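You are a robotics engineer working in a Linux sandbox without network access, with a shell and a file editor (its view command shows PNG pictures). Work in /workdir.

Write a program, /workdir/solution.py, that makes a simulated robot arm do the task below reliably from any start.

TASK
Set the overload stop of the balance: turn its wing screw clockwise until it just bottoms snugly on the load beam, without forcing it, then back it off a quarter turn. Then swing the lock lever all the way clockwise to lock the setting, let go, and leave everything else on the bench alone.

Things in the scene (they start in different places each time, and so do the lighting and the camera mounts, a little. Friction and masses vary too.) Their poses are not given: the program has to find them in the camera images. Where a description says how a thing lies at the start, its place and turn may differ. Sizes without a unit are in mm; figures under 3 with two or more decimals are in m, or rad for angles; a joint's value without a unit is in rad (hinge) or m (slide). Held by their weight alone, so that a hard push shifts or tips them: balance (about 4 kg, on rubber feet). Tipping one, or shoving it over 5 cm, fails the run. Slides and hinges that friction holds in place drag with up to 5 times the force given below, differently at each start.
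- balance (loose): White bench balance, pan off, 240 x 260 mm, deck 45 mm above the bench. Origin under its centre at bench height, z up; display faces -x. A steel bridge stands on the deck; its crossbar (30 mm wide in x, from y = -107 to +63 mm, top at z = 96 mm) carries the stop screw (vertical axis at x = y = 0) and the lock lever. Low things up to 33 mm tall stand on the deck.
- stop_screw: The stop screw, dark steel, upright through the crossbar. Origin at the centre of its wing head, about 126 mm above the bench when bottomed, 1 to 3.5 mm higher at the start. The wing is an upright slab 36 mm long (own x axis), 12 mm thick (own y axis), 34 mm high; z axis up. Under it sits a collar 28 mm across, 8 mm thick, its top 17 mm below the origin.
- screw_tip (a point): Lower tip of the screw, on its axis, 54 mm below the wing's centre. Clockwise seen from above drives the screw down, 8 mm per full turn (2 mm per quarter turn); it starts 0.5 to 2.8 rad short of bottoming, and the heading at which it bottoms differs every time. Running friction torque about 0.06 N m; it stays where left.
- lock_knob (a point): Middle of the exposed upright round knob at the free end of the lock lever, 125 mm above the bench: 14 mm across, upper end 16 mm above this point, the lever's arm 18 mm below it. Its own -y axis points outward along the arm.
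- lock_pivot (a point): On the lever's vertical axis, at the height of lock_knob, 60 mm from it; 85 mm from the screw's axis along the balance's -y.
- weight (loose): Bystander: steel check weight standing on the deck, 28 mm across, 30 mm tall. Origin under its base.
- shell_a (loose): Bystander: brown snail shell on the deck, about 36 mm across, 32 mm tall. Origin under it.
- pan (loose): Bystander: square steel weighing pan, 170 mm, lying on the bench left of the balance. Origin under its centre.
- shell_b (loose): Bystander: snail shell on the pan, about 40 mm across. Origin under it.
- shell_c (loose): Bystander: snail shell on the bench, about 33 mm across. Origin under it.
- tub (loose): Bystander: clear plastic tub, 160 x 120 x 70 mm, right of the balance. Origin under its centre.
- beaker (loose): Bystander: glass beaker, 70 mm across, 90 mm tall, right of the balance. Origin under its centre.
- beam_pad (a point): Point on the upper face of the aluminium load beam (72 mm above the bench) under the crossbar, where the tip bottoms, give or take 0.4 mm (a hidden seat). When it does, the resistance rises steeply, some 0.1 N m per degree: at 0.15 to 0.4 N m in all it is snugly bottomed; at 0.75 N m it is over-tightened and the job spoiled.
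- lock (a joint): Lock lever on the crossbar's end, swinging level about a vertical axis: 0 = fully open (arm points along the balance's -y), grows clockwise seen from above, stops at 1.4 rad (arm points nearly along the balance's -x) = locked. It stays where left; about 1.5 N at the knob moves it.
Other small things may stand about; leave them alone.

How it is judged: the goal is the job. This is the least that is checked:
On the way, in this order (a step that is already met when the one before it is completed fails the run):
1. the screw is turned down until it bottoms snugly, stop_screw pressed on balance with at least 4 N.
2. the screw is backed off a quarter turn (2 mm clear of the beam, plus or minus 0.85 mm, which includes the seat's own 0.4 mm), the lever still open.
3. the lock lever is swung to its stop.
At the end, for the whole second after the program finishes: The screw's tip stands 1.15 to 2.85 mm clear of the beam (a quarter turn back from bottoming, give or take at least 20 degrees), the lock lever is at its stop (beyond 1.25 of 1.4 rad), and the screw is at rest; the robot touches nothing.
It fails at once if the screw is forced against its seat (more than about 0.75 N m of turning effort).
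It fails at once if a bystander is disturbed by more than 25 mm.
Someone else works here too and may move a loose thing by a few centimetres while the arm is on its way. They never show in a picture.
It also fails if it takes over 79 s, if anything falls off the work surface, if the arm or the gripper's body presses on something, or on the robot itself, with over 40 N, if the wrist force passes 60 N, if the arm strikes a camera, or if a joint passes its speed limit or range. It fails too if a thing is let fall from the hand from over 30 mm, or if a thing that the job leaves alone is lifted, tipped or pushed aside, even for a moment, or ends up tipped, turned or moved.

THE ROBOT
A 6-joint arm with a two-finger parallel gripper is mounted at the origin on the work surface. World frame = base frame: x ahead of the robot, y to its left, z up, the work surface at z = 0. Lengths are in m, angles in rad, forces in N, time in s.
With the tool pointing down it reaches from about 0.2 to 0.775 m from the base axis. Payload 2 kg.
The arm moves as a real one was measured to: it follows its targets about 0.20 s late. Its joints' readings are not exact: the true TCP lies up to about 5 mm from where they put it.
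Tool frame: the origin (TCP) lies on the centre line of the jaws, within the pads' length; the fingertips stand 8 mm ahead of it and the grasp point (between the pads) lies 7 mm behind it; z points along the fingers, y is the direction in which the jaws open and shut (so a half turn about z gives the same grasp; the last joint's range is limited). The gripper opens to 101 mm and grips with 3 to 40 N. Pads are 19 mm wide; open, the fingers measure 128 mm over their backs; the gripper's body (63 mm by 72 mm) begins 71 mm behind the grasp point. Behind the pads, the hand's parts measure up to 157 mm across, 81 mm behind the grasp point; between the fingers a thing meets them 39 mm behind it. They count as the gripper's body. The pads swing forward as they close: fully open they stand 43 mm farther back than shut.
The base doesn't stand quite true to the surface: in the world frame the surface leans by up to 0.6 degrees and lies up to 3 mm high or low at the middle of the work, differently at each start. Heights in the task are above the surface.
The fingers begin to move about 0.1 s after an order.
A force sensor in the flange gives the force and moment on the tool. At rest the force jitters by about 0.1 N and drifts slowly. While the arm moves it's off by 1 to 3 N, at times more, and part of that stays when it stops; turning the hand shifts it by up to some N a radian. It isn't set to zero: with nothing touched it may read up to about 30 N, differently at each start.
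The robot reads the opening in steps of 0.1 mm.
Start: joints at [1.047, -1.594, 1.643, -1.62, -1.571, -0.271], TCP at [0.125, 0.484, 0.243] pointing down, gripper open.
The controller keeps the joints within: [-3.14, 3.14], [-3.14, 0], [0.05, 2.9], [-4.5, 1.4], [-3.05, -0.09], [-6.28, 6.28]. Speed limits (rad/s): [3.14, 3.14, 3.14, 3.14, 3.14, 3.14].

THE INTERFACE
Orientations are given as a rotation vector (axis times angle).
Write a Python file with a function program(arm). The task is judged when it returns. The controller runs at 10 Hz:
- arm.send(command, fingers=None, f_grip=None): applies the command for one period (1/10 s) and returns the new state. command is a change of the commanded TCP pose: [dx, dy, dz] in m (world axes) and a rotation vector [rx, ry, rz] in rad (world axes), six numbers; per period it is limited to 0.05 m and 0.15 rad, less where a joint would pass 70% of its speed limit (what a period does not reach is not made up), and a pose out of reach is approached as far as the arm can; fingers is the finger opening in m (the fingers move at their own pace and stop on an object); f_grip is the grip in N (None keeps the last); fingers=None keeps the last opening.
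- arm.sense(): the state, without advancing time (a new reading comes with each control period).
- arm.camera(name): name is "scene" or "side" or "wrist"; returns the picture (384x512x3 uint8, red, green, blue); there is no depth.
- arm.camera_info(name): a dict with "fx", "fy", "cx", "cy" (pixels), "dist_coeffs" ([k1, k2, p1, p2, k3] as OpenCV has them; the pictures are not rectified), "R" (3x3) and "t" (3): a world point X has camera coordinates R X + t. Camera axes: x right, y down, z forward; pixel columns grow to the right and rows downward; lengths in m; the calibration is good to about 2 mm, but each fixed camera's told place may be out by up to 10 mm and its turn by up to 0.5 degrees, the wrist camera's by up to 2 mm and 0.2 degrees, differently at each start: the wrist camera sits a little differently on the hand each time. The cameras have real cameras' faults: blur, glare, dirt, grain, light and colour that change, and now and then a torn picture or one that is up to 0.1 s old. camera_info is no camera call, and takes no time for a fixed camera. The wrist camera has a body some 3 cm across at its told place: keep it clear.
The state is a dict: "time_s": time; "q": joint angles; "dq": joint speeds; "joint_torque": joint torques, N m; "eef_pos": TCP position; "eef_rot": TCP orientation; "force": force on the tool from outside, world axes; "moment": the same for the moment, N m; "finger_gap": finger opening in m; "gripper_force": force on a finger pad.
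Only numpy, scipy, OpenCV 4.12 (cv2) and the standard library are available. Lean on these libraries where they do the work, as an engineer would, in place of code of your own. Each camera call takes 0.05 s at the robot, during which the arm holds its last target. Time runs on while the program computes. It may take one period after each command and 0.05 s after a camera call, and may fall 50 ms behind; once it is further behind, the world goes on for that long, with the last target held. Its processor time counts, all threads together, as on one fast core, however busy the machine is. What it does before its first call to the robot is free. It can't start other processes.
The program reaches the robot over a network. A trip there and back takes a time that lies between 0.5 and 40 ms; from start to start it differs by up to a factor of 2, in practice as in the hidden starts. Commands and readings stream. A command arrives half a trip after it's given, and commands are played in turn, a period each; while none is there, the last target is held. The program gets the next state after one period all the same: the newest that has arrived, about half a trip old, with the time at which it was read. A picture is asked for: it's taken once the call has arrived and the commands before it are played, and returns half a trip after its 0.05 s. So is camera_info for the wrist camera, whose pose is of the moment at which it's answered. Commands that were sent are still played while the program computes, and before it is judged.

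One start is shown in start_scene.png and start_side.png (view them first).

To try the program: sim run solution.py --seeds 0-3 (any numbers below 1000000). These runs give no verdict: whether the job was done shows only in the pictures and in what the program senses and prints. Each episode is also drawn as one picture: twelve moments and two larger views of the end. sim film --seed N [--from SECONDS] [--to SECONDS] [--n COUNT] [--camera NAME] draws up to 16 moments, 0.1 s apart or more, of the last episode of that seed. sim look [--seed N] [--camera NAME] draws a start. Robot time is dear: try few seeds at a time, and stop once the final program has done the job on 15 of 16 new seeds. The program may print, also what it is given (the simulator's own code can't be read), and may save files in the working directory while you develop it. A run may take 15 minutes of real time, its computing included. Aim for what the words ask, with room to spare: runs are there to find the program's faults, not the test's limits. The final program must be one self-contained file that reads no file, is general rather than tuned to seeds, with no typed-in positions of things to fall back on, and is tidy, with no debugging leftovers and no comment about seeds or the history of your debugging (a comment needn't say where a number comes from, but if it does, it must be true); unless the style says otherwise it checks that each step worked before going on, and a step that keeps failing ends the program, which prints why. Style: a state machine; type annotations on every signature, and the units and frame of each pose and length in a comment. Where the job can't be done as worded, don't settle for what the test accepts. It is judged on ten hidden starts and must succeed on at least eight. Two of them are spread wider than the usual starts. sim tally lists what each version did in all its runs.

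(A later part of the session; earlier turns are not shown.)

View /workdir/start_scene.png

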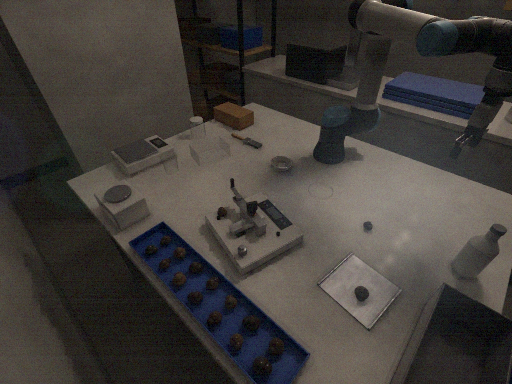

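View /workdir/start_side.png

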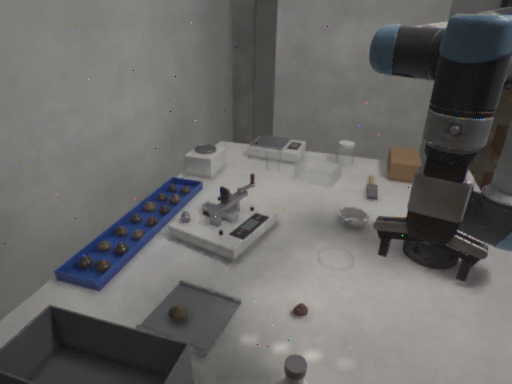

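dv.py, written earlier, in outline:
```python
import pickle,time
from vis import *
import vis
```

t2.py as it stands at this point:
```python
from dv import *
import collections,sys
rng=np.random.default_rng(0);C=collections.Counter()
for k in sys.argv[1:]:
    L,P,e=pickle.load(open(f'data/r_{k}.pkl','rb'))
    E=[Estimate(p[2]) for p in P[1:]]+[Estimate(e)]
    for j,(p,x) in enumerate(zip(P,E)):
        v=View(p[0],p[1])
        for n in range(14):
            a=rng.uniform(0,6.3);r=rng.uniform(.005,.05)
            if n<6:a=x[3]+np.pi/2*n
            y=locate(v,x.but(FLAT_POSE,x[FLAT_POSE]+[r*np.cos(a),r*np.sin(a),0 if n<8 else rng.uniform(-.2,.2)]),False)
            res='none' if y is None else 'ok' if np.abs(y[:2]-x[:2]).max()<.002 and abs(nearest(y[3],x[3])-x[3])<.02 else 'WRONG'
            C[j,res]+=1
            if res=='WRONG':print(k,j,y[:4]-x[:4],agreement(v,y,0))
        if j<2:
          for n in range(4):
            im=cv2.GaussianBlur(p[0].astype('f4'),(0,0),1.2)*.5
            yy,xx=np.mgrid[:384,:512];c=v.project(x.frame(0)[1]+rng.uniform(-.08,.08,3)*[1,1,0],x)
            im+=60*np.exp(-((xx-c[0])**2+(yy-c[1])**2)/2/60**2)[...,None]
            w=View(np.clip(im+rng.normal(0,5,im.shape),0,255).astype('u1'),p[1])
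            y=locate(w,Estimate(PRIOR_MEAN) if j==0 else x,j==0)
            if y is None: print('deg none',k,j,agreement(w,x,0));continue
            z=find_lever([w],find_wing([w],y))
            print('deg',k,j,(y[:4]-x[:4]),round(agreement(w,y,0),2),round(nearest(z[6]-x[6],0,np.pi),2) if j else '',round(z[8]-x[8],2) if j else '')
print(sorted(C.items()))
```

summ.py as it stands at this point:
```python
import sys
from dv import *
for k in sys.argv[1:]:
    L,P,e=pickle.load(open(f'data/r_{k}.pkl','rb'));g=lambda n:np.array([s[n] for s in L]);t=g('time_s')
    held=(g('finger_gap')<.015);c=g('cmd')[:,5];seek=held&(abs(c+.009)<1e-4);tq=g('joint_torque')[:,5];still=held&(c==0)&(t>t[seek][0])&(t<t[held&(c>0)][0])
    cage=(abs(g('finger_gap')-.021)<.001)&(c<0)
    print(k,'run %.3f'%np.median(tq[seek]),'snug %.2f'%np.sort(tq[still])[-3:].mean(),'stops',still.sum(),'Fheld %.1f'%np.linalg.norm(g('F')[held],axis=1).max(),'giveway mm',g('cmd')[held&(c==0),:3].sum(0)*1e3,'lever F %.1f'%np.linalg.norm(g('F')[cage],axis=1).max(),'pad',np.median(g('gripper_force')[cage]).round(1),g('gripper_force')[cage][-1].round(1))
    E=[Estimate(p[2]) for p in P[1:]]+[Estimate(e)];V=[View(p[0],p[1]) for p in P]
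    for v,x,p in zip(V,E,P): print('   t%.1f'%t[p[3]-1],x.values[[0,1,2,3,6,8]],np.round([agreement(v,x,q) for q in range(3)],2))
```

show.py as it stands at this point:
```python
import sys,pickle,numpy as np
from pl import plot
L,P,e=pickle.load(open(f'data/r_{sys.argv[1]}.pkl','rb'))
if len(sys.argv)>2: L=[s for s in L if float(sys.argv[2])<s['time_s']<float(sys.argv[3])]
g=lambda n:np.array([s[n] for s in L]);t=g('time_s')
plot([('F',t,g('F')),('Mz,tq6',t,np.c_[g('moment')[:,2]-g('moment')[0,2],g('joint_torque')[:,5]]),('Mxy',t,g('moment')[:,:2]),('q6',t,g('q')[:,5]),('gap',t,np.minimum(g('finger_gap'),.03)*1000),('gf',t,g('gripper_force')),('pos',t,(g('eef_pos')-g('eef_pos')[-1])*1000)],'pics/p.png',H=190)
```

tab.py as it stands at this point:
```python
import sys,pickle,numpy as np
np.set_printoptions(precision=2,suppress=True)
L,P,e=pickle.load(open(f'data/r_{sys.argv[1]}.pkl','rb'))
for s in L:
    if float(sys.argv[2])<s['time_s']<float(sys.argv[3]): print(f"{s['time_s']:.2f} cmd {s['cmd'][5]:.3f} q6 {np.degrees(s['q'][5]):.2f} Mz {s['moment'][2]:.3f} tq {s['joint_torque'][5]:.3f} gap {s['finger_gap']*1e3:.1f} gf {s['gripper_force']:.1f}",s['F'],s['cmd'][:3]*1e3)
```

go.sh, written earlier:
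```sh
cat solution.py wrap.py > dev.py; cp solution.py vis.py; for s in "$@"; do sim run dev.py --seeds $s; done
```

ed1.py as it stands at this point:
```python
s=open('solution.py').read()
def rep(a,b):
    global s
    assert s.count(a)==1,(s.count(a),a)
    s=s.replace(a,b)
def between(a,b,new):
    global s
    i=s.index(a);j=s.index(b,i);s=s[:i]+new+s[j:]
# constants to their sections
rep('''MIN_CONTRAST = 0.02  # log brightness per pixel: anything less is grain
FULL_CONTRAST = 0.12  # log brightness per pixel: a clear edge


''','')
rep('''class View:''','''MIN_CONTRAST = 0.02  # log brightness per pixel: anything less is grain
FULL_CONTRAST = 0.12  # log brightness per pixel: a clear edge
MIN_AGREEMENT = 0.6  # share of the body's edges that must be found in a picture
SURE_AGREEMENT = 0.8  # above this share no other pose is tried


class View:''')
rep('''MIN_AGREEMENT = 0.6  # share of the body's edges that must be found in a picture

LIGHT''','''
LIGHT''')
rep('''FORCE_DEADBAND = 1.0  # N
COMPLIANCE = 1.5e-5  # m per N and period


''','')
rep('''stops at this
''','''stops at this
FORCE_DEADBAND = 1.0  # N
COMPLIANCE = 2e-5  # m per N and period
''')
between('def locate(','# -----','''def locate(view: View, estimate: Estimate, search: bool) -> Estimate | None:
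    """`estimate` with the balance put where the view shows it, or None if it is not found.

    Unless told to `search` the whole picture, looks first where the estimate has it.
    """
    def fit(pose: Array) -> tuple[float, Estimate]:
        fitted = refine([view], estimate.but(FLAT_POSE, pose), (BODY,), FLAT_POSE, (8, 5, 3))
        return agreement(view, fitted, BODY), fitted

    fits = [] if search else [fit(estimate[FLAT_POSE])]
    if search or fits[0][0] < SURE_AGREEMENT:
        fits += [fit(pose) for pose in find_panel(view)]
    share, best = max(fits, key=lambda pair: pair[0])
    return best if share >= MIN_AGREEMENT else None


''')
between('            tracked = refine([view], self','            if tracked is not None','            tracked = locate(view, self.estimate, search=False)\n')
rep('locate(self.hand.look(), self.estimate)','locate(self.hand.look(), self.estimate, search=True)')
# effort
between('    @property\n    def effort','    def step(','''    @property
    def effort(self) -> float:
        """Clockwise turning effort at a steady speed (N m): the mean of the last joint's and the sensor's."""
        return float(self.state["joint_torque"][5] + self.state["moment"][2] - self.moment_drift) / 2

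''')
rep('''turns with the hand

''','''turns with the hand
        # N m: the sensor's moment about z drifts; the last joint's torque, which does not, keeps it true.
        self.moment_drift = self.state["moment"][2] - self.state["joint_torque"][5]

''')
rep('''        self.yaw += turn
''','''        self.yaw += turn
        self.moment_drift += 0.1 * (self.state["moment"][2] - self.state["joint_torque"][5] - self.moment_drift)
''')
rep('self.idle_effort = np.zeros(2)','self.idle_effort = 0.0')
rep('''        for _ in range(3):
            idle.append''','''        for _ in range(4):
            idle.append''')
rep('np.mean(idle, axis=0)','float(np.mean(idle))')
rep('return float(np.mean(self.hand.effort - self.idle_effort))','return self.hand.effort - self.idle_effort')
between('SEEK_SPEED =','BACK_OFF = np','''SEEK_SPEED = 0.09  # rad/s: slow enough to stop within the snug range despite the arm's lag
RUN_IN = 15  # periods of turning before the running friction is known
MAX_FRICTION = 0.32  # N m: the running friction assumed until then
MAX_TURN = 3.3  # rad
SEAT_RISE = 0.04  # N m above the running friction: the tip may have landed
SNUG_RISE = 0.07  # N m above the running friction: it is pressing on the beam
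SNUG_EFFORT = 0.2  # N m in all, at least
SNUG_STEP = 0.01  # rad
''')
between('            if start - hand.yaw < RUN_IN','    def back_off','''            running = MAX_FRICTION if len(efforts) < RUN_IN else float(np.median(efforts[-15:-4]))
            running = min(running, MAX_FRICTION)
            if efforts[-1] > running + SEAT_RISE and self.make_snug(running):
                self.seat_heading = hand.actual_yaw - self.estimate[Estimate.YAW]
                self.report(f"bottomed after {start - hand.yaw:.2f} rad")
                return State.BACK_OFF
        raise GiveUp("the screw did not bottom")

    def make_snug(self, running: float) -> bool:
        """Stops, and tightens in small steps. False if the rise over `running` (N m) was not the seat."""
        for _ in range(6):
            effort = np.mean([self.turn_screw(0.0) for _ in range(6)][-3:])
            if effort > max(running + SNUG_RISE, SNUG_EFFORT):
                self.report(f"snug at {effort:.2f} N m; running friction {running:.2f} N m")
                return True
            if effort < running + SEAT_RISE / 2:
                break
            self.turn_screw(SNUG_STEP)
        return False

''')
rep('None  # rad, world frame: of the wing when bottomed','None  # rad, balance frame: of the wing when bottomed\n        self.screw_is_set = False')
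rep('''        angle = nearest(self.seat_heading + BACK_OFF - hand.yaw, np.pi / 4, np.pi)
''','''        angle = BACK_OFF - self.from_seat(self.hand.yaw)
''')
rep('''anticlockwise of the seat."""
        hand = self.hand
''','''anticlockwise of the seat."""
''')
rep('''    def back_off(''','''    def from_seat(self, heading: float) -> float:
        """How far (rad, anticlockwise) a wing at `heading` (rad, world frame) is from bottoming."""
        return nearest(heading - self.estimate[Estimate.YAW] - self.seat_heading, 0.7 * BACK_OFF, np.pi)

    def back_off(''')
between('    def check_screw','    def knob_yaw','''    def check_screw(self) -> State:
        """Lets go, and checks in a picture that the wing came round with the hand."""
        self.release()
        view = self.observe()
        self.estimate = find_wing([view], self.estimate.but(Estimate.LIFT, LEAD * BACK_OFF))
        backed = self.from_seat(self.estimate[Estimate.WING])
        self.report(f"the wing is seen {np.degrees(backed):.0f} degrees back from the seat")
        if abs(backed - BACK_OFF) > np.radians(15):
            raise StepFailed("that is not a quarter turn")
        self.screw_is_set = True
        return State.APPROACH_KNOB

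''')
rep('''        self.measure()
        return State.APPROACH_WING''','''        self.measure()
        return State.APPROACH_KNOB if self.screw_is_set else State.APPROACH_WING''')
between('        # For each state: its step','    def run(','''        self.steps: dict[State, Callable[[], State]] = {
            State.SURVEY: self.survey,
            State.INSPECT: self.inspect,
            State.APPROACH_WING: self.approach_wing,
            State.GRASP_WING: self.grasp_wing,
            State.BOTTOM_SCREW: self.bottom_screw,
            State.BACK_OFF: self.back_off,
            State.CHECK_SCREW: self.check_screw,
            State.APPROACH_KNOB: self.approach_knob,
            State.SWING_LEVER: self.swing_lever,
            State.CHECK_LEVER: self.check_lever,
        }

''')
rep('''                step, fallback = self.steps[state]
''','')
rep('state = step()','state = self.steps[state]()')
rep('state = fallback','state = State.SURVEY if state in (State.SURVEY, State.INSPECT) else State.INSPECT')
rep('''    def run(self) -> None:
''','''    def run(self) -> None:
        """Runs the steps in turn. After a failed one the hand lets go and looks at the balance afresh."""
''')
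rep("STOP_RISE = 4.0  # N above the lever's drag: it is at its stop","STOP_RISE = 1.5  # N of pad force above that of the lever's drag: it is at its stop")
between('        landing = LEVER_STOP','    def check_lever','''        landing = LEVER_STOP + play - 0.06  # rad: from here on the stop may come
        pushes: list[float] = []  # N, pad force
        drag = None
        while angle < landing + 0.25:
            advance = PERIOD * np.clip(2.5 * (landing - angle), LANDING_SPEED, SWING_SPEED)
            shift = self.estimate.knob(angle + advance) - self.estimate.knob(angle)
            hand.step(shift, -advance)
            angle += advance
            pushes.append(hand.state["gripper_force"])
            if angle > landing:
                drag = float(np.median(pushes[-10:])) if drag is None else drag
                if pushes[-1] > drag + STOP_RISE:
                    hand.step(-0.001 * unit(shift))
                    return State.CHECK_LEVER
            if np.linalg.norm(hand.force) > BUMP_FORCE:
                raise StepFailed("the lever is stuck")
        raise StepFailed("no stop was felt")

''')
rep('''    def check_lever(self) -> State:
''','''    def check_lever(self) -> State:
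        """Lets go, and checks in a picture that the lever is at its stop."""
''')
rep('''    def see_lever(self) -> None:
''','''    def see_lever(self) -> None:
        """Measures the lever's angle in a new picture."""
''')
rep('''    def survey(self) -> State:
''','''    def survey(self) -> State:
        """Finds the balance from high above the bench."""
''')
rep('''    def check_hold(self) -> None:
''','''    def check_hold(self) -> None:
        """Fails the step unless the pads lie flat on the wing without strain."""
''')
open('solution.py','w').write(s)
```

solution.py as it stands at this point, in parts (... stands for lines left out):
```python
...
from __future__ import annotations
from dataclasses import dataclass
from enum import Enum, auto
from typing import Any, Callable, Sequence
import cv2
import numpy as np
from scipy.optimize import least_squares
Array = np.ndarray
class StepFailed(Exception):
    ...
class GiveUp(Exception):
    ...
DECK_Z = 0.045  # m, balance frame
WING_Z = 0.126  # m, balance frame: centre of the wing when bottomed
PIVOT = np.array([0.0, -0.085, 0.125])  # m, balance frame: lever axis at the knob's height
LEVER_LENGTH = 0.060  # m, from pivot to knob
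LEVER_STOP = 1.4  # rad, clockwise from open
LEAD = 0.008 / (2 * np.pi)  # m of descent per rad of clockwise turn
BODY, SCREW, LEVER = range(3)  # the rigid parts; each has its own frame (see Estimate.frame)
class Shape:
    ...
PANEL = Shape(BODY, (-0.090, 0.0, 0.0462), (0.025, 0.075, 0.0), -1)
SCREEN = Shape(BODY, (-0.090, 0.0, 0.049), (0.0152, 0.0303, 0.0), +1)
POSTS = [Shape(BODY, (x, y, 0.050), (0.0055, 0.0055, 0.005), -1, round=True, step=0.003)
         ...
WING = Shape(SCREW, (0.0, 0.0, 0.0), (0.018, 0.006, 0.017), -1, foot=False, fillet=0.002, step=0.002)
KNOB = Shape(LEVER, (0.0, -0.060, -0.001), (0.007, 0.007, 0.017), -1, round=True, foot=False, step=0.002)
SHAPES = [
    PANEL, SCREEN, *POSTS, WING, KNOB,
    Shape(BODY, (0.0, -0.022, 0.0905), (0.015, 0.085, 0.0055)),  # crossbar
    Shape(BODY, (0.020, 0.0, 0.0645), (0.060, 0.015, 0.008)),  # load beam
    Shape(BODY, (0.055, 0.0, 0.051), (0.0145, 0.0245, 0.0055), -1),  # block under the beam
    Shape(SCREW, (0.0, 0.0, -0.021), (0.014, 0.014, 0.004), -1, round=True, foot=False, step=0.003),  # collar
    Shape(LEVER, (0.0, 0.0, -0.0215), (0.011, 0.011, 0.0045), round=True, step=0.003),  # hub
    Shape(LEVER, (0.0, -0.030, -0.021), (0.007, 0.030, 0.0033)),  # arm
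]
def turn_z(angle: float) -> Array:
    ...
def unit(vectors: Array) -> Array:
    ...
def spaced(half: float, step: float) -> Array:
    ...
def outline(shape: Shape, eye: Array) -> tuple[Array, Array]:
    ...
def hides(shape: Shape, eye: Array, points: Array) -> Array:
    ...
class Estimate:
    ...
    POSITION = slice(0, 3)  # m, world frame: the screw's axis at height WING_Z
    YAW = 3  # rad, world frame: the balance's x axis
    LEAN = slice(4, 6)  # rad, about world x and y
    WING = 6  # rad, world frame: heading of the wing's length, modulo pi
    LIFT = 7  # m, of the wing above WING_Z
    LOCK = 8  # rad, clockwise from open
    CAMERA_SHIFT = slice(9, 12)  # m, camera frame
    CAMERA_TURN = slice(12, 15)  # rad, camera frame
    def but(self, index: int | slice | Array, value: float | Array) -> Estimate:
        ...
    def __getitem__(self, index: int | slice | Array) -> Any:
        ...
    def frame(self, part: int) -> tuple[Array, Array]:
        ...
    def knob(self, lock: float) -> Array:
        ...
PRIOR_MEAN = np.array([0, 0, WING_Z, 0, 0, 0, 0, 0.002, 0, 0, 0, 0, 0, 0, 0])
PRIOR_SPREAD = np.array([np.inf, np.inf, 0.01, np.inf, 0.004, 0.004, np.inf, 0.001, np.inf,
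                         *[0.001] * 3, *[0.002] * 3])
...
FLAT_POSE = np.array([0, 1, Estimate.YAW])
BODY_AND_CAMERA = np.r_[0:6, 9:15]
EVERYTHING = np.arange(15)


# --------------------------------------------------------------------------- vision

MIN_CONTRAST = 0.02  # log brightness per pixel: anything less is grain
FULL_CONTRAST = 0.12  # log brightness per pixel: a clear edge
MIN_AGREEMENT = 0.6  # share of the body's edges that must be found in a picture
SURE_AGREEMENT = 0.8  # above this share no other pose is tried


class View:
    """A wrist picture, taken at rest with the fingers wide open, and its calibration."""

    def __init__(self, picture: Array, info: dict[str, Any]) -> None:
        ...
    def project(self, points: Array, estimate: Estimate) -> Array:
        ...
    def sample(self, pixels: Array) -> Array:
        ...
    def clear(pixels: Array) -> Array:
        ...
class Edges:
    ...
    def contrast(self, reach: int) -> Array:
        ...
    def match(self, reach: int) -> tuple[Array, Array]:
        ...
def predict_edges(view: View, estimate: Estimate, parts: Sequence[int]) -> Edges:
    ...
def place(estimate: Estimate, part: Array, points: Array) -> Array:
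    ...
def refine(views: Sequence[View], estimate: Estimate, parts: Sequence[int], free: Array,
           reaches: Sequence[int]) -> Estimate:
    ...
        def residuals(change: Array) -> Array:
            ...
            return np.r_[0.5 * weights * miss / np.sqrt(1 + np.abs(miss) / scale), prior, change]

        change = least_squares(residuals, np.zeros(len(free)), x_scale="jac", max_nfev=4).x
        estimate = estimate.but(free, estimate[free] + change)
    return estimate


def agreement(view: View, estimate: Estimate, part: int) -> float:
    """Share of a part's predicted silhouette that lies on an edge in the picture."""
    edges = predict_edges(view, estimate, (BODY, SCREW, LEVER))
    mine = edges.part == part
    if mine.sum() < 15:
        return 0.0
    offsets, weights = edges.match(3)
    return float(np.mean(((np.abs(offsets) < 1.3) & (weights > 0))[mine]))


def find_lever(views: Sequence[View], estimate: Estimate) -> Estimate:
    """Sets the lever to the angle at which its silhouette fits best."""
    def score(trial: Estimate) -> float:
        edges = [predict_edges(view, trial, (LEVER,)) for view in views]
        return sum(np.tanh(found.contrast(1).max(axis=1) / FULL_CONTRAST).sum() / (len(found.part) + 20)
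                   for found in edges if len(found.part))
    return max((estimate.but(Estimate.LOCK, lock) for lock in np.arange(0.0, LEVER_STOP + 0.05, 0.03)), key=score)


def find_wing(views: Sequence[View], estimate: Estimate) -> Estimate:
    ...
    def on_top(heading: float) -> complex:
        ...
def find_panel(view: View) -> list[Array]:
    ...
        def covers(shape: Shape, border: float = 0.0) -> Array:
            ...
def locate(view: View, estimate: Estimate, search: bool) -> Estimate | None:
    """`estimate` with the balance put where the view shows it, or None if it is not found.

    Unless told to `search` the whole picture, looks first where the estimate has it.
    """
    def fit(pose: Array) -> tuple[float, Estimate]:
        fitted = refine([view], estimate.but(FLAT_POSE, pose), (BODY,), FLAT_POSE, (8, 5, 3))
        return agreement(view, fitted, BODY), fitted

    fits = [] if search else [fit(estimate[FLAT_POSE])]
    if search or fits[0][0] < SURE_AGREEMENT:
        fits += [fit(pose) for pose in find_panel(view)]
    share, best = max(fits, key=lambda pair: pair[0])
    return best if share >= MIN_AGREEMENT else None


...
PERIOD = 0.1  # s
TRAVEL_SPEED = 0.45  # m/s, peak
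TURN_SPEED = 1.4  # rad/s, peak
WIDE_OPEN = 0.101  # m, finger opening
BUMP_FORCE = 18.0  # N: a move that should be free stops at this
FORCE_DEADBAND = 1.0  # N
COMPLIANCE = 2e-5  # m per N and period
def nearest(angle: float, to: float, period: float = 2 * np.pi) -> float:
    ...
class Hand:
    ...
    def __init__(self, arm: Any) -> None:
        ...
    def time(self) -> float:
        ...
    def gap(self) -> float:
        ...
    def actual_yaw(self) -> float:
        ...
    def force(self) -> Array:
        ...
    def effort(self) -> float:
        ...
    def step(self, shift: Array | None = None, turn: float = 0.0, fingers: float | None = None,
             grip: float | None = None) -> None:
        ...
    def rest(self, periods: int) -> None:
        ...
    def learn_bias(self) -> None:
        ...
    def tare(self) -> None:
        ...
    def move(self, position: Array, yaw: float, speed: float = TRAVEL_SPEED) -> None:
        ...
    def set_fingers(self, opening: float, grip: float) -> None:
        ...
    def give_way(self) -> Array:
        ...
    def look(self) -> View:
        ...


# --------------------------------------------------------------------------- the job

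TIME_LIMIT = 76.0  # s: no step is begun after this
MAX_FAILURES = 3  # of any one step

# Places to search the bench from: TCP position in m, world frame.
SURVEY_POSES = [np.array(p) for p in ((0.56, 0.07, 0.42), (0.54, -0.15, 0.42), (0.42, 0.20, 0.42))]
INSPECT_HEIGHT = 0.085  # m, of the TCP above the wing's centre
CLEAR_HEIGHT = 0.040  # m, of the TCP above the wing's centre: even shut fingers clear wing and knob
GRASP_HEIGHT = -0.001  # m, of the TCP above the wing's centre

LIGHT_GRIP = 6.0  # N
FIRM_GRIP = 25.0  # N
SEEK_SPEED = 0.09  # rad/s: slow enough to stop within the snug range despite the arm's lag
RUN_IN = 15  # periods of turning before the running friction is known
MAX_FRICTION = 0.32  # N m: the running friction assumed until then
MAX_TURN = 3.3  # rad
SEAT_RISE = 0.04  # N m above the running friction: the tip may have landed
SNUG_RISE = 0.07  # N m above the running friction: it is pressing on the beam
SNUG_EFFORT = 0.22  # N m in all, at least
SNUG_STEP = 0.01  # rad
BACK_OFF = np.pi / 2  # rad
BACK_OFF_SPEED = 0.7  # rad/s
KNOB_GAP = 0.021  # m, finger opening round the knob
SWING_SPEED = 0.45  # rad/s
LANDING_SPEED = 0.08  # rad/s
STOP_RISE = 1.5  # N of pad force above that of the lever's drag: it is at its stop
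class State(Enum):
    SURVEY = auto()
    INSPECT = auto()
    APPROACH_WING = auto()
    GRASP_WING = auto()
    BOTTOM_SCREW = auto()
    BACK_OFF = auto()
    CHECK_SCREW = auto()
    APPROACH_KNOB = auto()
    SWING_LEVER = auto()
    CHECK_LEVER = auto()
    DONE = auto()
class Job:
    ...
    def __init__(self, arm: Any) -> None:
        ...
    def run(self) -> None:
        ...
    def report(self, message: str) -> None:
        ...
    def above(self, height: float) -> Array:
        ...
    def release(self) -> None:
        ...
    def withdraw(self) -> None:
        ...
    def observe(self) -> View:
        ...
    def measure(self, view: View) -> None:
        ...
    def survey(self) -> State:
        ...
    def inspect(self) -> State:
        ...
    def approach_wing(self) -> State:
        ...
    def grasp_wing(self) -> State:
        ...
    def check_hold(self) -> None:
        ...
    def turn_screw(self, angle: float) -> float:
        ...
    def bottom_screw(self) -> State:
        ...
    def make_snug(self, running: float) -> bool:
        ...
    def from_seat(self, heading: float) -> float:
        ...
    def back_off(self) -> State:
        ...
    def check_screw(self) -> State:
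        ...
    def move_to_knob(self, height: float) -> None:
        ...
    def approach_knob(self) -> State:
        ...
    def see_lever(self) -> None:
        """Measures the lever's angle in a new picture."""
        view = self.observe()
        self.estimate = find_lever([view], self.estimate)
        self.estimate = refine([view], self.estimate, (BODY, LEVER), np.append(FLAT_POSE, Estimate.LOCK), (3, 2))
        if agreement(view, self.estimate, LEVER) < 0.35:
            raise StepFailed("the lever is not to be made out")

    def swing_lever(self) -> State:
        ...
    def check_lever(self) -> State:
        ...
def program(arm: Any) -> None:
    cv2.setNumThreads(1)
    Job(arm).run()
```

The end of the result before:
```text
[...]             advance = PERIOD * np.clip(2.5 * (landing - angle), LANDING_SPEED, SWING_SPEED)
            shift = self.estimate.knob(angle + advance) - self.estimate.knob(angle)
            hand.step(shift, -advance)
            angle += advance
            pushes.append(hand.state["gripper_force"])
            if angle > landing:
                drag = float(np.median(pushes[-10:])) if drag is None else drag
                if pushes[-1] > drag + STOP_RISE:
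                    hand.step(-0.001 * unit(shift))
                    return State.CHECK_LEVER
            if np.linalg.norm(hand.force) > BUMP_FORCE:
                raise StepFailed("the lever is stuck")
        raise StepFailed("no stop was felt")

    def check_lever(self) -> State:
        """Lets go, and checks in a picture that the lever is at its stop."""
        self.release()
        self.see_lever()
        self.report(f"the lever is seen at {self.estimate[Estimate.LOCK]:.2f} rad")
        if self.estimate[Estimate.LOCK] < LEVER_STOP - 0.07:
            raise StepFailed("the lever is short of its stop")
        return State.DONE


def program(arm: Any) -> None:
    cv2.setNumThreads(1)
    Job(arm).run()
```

```bash
cd /workdir; cat > ed3.py <<'E'
exec(open('ed1.py').read().split('# constants to')[0])
between('def agreement(','def find_lever','''def confirmed(view: View, estimate: Estimate, part: int) -> Array:
    """For each visible sample of a part's silhouette, whether it lies on an edge in the picture."""
    edges = predict_edges(view, estimate, (BODY, SCREW, LEVER))
    mine = edges.part == part
    # The panel looks the same after a half turn, so the body needs its bridge in view.
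    telling = mine & (edges.points[:, 2] > DECK_Z + 0.01) if part == BODY else mine
    if telling.sum() < MIN_SAMPLES:
        return np.zeros(MIN_SAMPLES, bool)
    offsets, weights = edges.match(3)
    return ((np.abs(offsets) < 1.3) & (weights > 0))[mine]


''')
rep("MIN_AGREEMENT = 0.6 ","MIN_SAMPLES = 30  # of a part's silhouette in view, to judge a fit by\nMIN_AGREEMENT = 0.6 ")
rep('-> tuple[float, Estimate]:','-> tuple[Array, Estimate]:')
rep('return agreement(view, fitted, BODY), fitted','return confirmed(view, fitted, BODY), fitted')
rep('fits[0][0] <','fits[0][0].mean() <')
rep('''    share, best = max(fits, key=lambda pair: pair[0])
    return best if share >= MIN_AGREEMENT else None''','''    hits, best = max(fits, key=lambda pair: pair[0].sum() - (~pair[0]).sum())
    return best if hits.mean() >= MIN_AGREEMENT else None''')
rep('agreement(view, self.estimate, LEVER) < 0.35','confirmed(view, self.estimate, LEVER).mean() < 0.35')
rep('# Places to search the bench from: TCP position in m, world frame.','# Viewpoints that together cover the bench in front of the arm: TCP position in m, world frame.')
open('solution.py','w').write(s)
E
python3 ed3.py; cp solution.py vis.py
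sed -i 's/^cv2.setNumThreads(1)/cv2.setNumThreads(1)\nagreement=lambda v,e,p: confirmed(v,e,p).mean()/' dv.py
cat > t3.py <<'E'
from dv import *
L,P,e=pickle.load(open('data/r_4.pkl','rb'));x=Estimate(e)
for p in P[2:5]:
    v=View(p[0],p[1]);y=locate(v,Estimate(p[2]),False);print(None if y is None else y[:4],x[:4],len(confirmed(v,x,0)),agreement(v,x,0))
E
python3 t3.py; OMP_NUM_THREADS=1 python3 t2.py 0 1 2 3 | grep -v '^deg [0-9]'; python3 summ.py 1 | cut -c1-150
```

```text
[ 0.5515 -0.0088  0.1278 -0.3352] [ 0.5496 -0.0098  0.128  -0.3343] 286 0.1993006993006993
None [ 0.5496 -0.0098  0.128  -0.3343] 30 0.0
[ 0.5513 -0.0088  0.1291 -0.3346] [ 0.5496 -0.0098  0.128  -0.3343] 294 0.24149659863945577
[((0, 'ok'), 56), ((1, 'ok'), 56), ((2, 'ok'), 56), ((3, 'ok'), 56), ((4, 'ok'), 56), ((5, 'ok'), 56), ((6, 'ok'), 56)]
1 run 0.063 snug 0.21 stops 12 Fheld 3.9 giveway mm [0.0366 0.0356 0.1731] lever F 8.8 pad 2.5 5.1
   t2.3 [ 0.5926 -0.1062  0.126  -0.3918  0.      0.    ] [0.92 0.89 0.36]
   t4.1 [ 0.5938 -0.1055  0.1315 -0.3923 -0.1598  0.1075] [0.91 0.76 0.86]
   t7.9 [ 0.5941 -0.1057  0.1313 -0.3928 -0.1256  0.1149] [0.91 0.72 0.69]
   t9.1 [ 0.594  -0.1056  0.1313 -0.3928 -0.1226  0.1152] [0.89 0.72 0.59]
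   t36.2 [ 0.5941 -0.1055  0.1313 -0.3928 -0.2484  0.1152] [0.91 0.76 0.64]
   t39.5 [ 0.5938 -0.1065  0.1313 -0.3921 -0.2479  0.1115] [0.99 0.   0.77]
   t47.1 [ 0.5935 -0.1063  0.1313 -0.3936 -0.2499  1.3877] [0.76 0.52 0.82]
```

```bash
cd /workdir; sim run solution.py --seeds 100-103
```

```text
seed 100: ran (55.67 s, 0.85 s of it while the program computed)
  peaks (forces smoothed over 0.04 s; joint_speed as a share of its limit): {'wrist_N': 8.47, 'joint_speed': 0.43}
  printed:
    [39.0 s] snug at 0.23 N m; running friction 0.07 N m
    [39.0 s] bottomed after 2.29 rad
    [42.9 s] the wing is seen 91 degrees back from the seat
    [52.9 s] the lever is seen at 1.39 rad
    [52.9 s] the stop is set and locked
seed 101: ran (53.44 s, 0.81 s of it while the program computed)
  peaks (forces smoothed over 0.04 s; joint_speed as a share of its limit): {'wrist_N': 11.14, 'joint_speed': 0.42}
  printed:
    [36.5 s] snug at 0.23 N m; running friction -0.01 N m
    [36.5 s] bottomed after 1.96 rad
    [40.4 s] the wing is seen 90 degrees back from the seat
    [50.7 s] the lever is seen at 1.41 rad
    [50.7 s] the stop is set and locked
seed 102: ran (57.48 s, 0.67 s of it while the program computed)
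  peaks (forces smoothed over 0.04 s; joint_speed as a share of its limit): {'wrist_N': 12.83, 'joint_speed': 0.48}
  printed:
    [40.7 s] snug at 0.25 N m; running friction 0.06 N m
    [40.7 s] bottomed after 2.59 rad
    [44.6 s] the wing is seen 91 degrees back from the seat
    [54.7 s] the lever is seen at 1.40 rad
    [54.7 s] the stop is set and locked
seed 103: ran (41.58 s, 0.81 s of it while the program computed)
  peaks (forces smoothed over 0.04 s; joint_speed as a share of its limit): {'wrist_N': 15.05, 'joint_speed': 0.5}
  printed:
    [24.3 s] snug at 0.24 N m; running friction 0.05 N m
    [24.3 s] bottomed after 1.20 rad
    [28.2 s] the wing is seen 90 degrees back from the seat
    [38.8 s] the lever is seen at 1.40 rad
    [38.8 s] the stop is set and locked
seed 100 drawn, picture: /workdir/pics/film_13_100.png
seed 101 drawn, picture: /workdir/pics/film_13_101.png
seed 102 drawn, picture: /workdir/pics/film_13_102.png
seed 103 drawn, picture: /workdir/pics/film_13_103.png
4 run
```

```bash
cd /workdir; sh go.sh 101; python3 show.py 5 6 39; python3 summ.py 5; python3 tab.py 5 8 13 | cut -c1-110
```

View /workdir/pics/p.png

```text
seed 101: ran (53.44 s, 0.81 s of it while the program computed)
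  peaks (forces smoothed over 0.04 s; joint_speed as a share of its limit): {'wrist_N': 11.14, 'joint_speed': 0.42}
  printed:
    [36.5 s] snug at 0.23 N m; running friction -0.01 N m
    [36.5 s] bottomed after 1.96 rad
    [40.4 s] the wing is seen 90 degrees back from the seat
    [50.7 s] the lever is seen at 1.41 rad
    [50.7 s] the stop is set and locked
    log 5
seed 101 drawn, picture: /workdir/pics/film_14_101.png
1 run
5 run 0.068 snug 0.28 stops 24 Fheld 4.2 giveway mm [-0.0772  0.3389  0.3315] lever F 6.4 pad 1.6 3.9
   t2.3 [ 0.5881 -0.1375  0.126   0.0668  0.      0.    ] [0.82 0.7  0.47]
   t4.1 [ 0.588  -0.1373  0.1283  0.0682  0.0067  0.1867] [0.92 0.74 0.86]
   t7.5 [ 0.5884 -0.1368  0.1282  0.0696  0.047   0.1854] [0.89 0.57 0.83]
   t8.7 [ 0.5883 -0.1368  0.1282  0.0697  0.0744  0.1832] [0.94 0.71 0.76]
   t40.4 [ 0.5882 -0.1368  0.1282  0.0696 -0.3202  0.1832] [0.83 0.76 0.  ]
   t43.2 [ 0.5881 -0.1372  0.1282  0.068  -0.3193  0.1767] [0.79 0.   0.76]
   t50.7 [ 0.588  -0.137   0.1282  0.0667 -0.3197  1.407 ] [0.95 0.54 0.8 ]
8.07 cmd 0.009 q6 -207.21 Mz 1.445 tq -0.008 gap 100.7 gf 0.0 [-0.57  0.43 -0.36] [ 0.09  0.1  -9.19]
8.17 cmd 0.004 q6 -207.75 Mz 1.410 tq 0.065 gap 100.7 gf 0.0 [ 0.63 -0.18  0.16] [ 0.04  0.05 -4.6 ]
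8.27 cmd 0.000 q6 -208.18 Mz 1.418 tq 0.076 gap 100.7 gf 0.0 [ 1.1  -0.11  0.16] [ 0.  0. -0.]
8.37 cmd 0.000 q6 -208.43 Mz 1.454 tq 0.051 gap 100.7 gf 0.0 [ 0.59  0.11 -1.16] [ 0.  0. -0.]
8.47 cmd 0.000 q6 -208.54 Mz 1.452 tq 0.009 gap 100.7 gf 0.0 [ 1.08 -0.23 -0.95] [ 0.  0. -0.]
8.57 cmd 0.000 q6 -208.58 Mz 1.444 tq -0.003 gap 100.7 gf 0.0 [0.55 0.19 0.2 ] [ 0.  0. -0.]
8.67 cmd 0.000 q6 -208.59 Mz 1.472 tq 0.017 gap 100.7 gf 0.0 [0.98 0.28 0.75] [ 0.  0. -0.]
8.97 cmd 0.027 q6 -208.64 Mz 1.446 tq -0.273 gap 100.7 gf 0.0 [ 0.57 -0.28  0.53] [-0.13  0.05 -0.21]
9.07 cmd 0.000 q6 -209.17 Mz 1.501 tq 0.045 gap 100.7 gf 0.0 [ 0.61 -0.26  0.69] [-0.  0. -0.]
9.18 cmd 0.000 q6 -209.72 Mz 1.483 tq 0.129 gap 100.7 gf 0.0 [ 0.06 -0.11  0.48] [-0.  0. -0.]
9.28 cmd 0.000 q6 -209.99 Mz 1.489 tq 0.045 gap 100.7 gf 0.0 [0.5  0.23 0.64] [-0.  0. -0.]
9.38 cmd 0.000 q6 -210.10 Mz 1.474 tq 0.029 gap 100.7 gf 0.0 [-0.04  0.2   0.01] [-0.  0. -0.]
9.47 cmd 0.000 q6 -210.14 Mz 1.475 tq -0.009 gap 100.7 gf 0.0 [-0.26  0.57 -0.24] [-0.  0. -0.]
9.57 cmd 0.000 q6 -210.16 Mz 1.500 tq 0.015 gap 100.7 gf 0.0 [-0. -0.  0.] [0. 0. 0.]
9.68 cmd 0.000 q6 -210.17 Mz 1.485 tq 0.002 gap 95.9 gf 0.0 [0.09 0.05 0.3 ] [0. 0. 0.]
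9.78 cmd 0.000 q6 -210.17 Mz 1.489 tq 0.002 gap 86.6 gf 0.0 [-0.09  0.08  0.15] [0. 0. 0.]
9.88 cmd 0.000 q6 -210.17 Mz 1.483 tq -0.000 gap 74.2 gf 0.0 [-0.01  0.14  0.45] [0. 0. 0.]
9.97 cmd 0.000 q6 -210.17 Mz 1.484 tq 0.011 gap 58.8 gf 0.0 [0.06 0.38 0.39] [0. 0. 0.]
10.07 cmd 0.000 q6 -210.17 Mz 1.484 tq -0.003 gap 41.3 gf 0.0 [-0.25  0.29  0.12] [0. 0. 0.]
10.18 cmd 0.000 q6 -210.17 Mz 1.480 tq -0.006 gap 28.0 gf 0.0 [0.2  0.17 0.1 ] [0. 0. 0.]
10.28 cmd 0.000 q6 -210.17 Mz 1.496 tq -0.008 gap 23.9 gf 0.0 [0.08 0.24 0.35] [0. 0. 0.]
10.38 cmd 0.000 q6 -210.17 Mz 1.502 tq 0.012 gap 23.9 gf 0.0 [0.27 0.69 0.41] [0. 0. 0.]
10.47 cmd 0.000 q6 -210.17 Mz 1.486 tq 0.010 gap 23.9 gf 0.0 [0.1  0.07 0.42] [0. 0. 0.]
10.57 cmd 0.000 q6 -210.17 Mz 1.488 tq -0.002 gap 23.9 gf 0.0 [0.21 0.14 0.51] [0. 0. 0.]
10.68 cmd 0.000 q6 -210.17 Mz 1.504 tq -0.009 gap 23.9 gf 0.0 [-0.05  0.16  0.18] [0. 0. 0.]
10.78 cmd 0.000 q6 -210.17 Mz 1.477 tq -0.001 gap 23.9 gf 0.0 [0.07 0.06 0.22] [0. 0. 0.]
10.88 cmd 0.000 q6 -210.17 Mz 1.498 tq 0.003 gap 14.7 gf 0.0 [0.15 0.28 0.39] [0. 0. 0.]
10.97 cmd 0.000 q6 -210.17 Mz 1.391 tq -0.071 gap 12.1 gf 7.2 [0.21 0.2  0.43] [0. 0. 0.]
11.07 cmd 0.000 q6 -210.16 Mz 1.425 tq -0.057 gap 12.1 gf 7.2 [-0.62  2.91  2.64] [0.   0.04 0.03]
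11.18 cmd 0.000 q6 -210.16 Mz 1.428 tq -0.063 gap 12.1 gf 7.2 [-0.59  2.93  2.5 ] [0.   0.04 0.03]
11.28 cmd 0.000 q6 -210.16 Mz 1.420 tq -0.078 gap 12.1 gf 7.2 [-0.48  2.71  2.54] [0.   0.03 0.03]
11.38 cmd 0.000 q6 -210.16 Mz 1.408 tq -0.062 gap 12.1 gf 7.1 [-0.57  2.6   2.01] [0.   0.03 0.02]
11.47 cmd 0.000 q6 -210.16 Mz 1.424 tq -0.078 gap 12.1 gf 7.1 [-0.56  2.45  1.92] [0.   0.03 0.02]
11.57 cmd 0.000 q6 -210.15 Mz 1.413 tq -0.085 gap 12.1 gf 7.0 [-0.46  2.09  1.55] [0.   0.02 0.01]
11.68 cmd 0.000 q6 -210.15 Mz 1.426 tq -0.088 gap 12.1 gf 7.0 [-0.29  1.94  1.36] [0.   0.02 0.01]
11.78 cmd 0.000 q6 -210.15 Mz 1.442 tq -0.090 gap 11.1 gf 28.2 [-0.39  1.81  1.3 ] [0.   0.02 0.01]
11.88 cmd 0.000 q6 -210.15 Mz 1.440 tq -0.096 gap 11.1 gf 28.2 [-1.57  1.87  3.37] [-0.01  0.02  0.05]
11.97 cmd 0.000 q6 -210.15 Mz 1.459 tq -0.073 gap 11.1 gf 28.2 [-1.39  1.79  3.16] [-0.01  0.02  0.04]
12.07 cmd 0.000 q6 -210.15 Mz 1.445 tq -0.060 gap 11.1 gf 28.2 [-1.51  1.92  2.85] [-0.01  0.02  0.04]
12.18 cmd 0.000 q6 -210.15 Mz 1.461 tq -0.072 gap 11.1 gf 28.1 [-1.07  1.47  2.52] [-0.    0.01  0.03]
12.28 cmd 0.000 q6 -210.15 Mz 1.445 tq -0.077 gap 11.1 gf 28.0 [-1.07  1.38  1.86] [-0.    0.01  0.02]
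12.38 cmd -0.009 q6 -210.13 Mz 1.454 tq 0.052 gap 11.1 gf 27.9 [-0.69  1.28  1.55] [ 0.    0.01 -0.  ]
12.47 cmd -0.009 q6 -209.95 Mz 1.493 tq 0.067 gap 11.1 gf 27.6 [-0.53  1.2   1.37] [ 0.  0. -0.]
12.57 cmd -0.009 q6 -209.58 Mz 1.525 tq 0.087 gap 11.1 gf 27.2 [-0.55  0.97  1.62] [0. 0. 0.]
12.68 cmd -0.009 q6 -209.13 Mz 1.556 tq 0.068 gap 11.1 gf 27.2 [-0.3   1.21  0.43] [ 0.    0.   -0.01]
12.78 cmd -0.009 q6 -208.64 Mz 1.494 tq 0.071 gap 11.1 gf 27.2 [0.03 0.84 1.22] [ 0.    0.   -0.01]
12.88 cmd -0.009 q6 -208.13 Mz 1.496 tq 0.088 gap 11.1 gf 27.2 [0.15 1.63 1.47] [ 0.    0.01 -0.  ]
12.97 cmd -0.009 q6 -207.62 Mz 1.500 tq 0.047 gap 11.1 gf 27.2 [-0.27  1.07  1.64] [0. 0. 0.]
```

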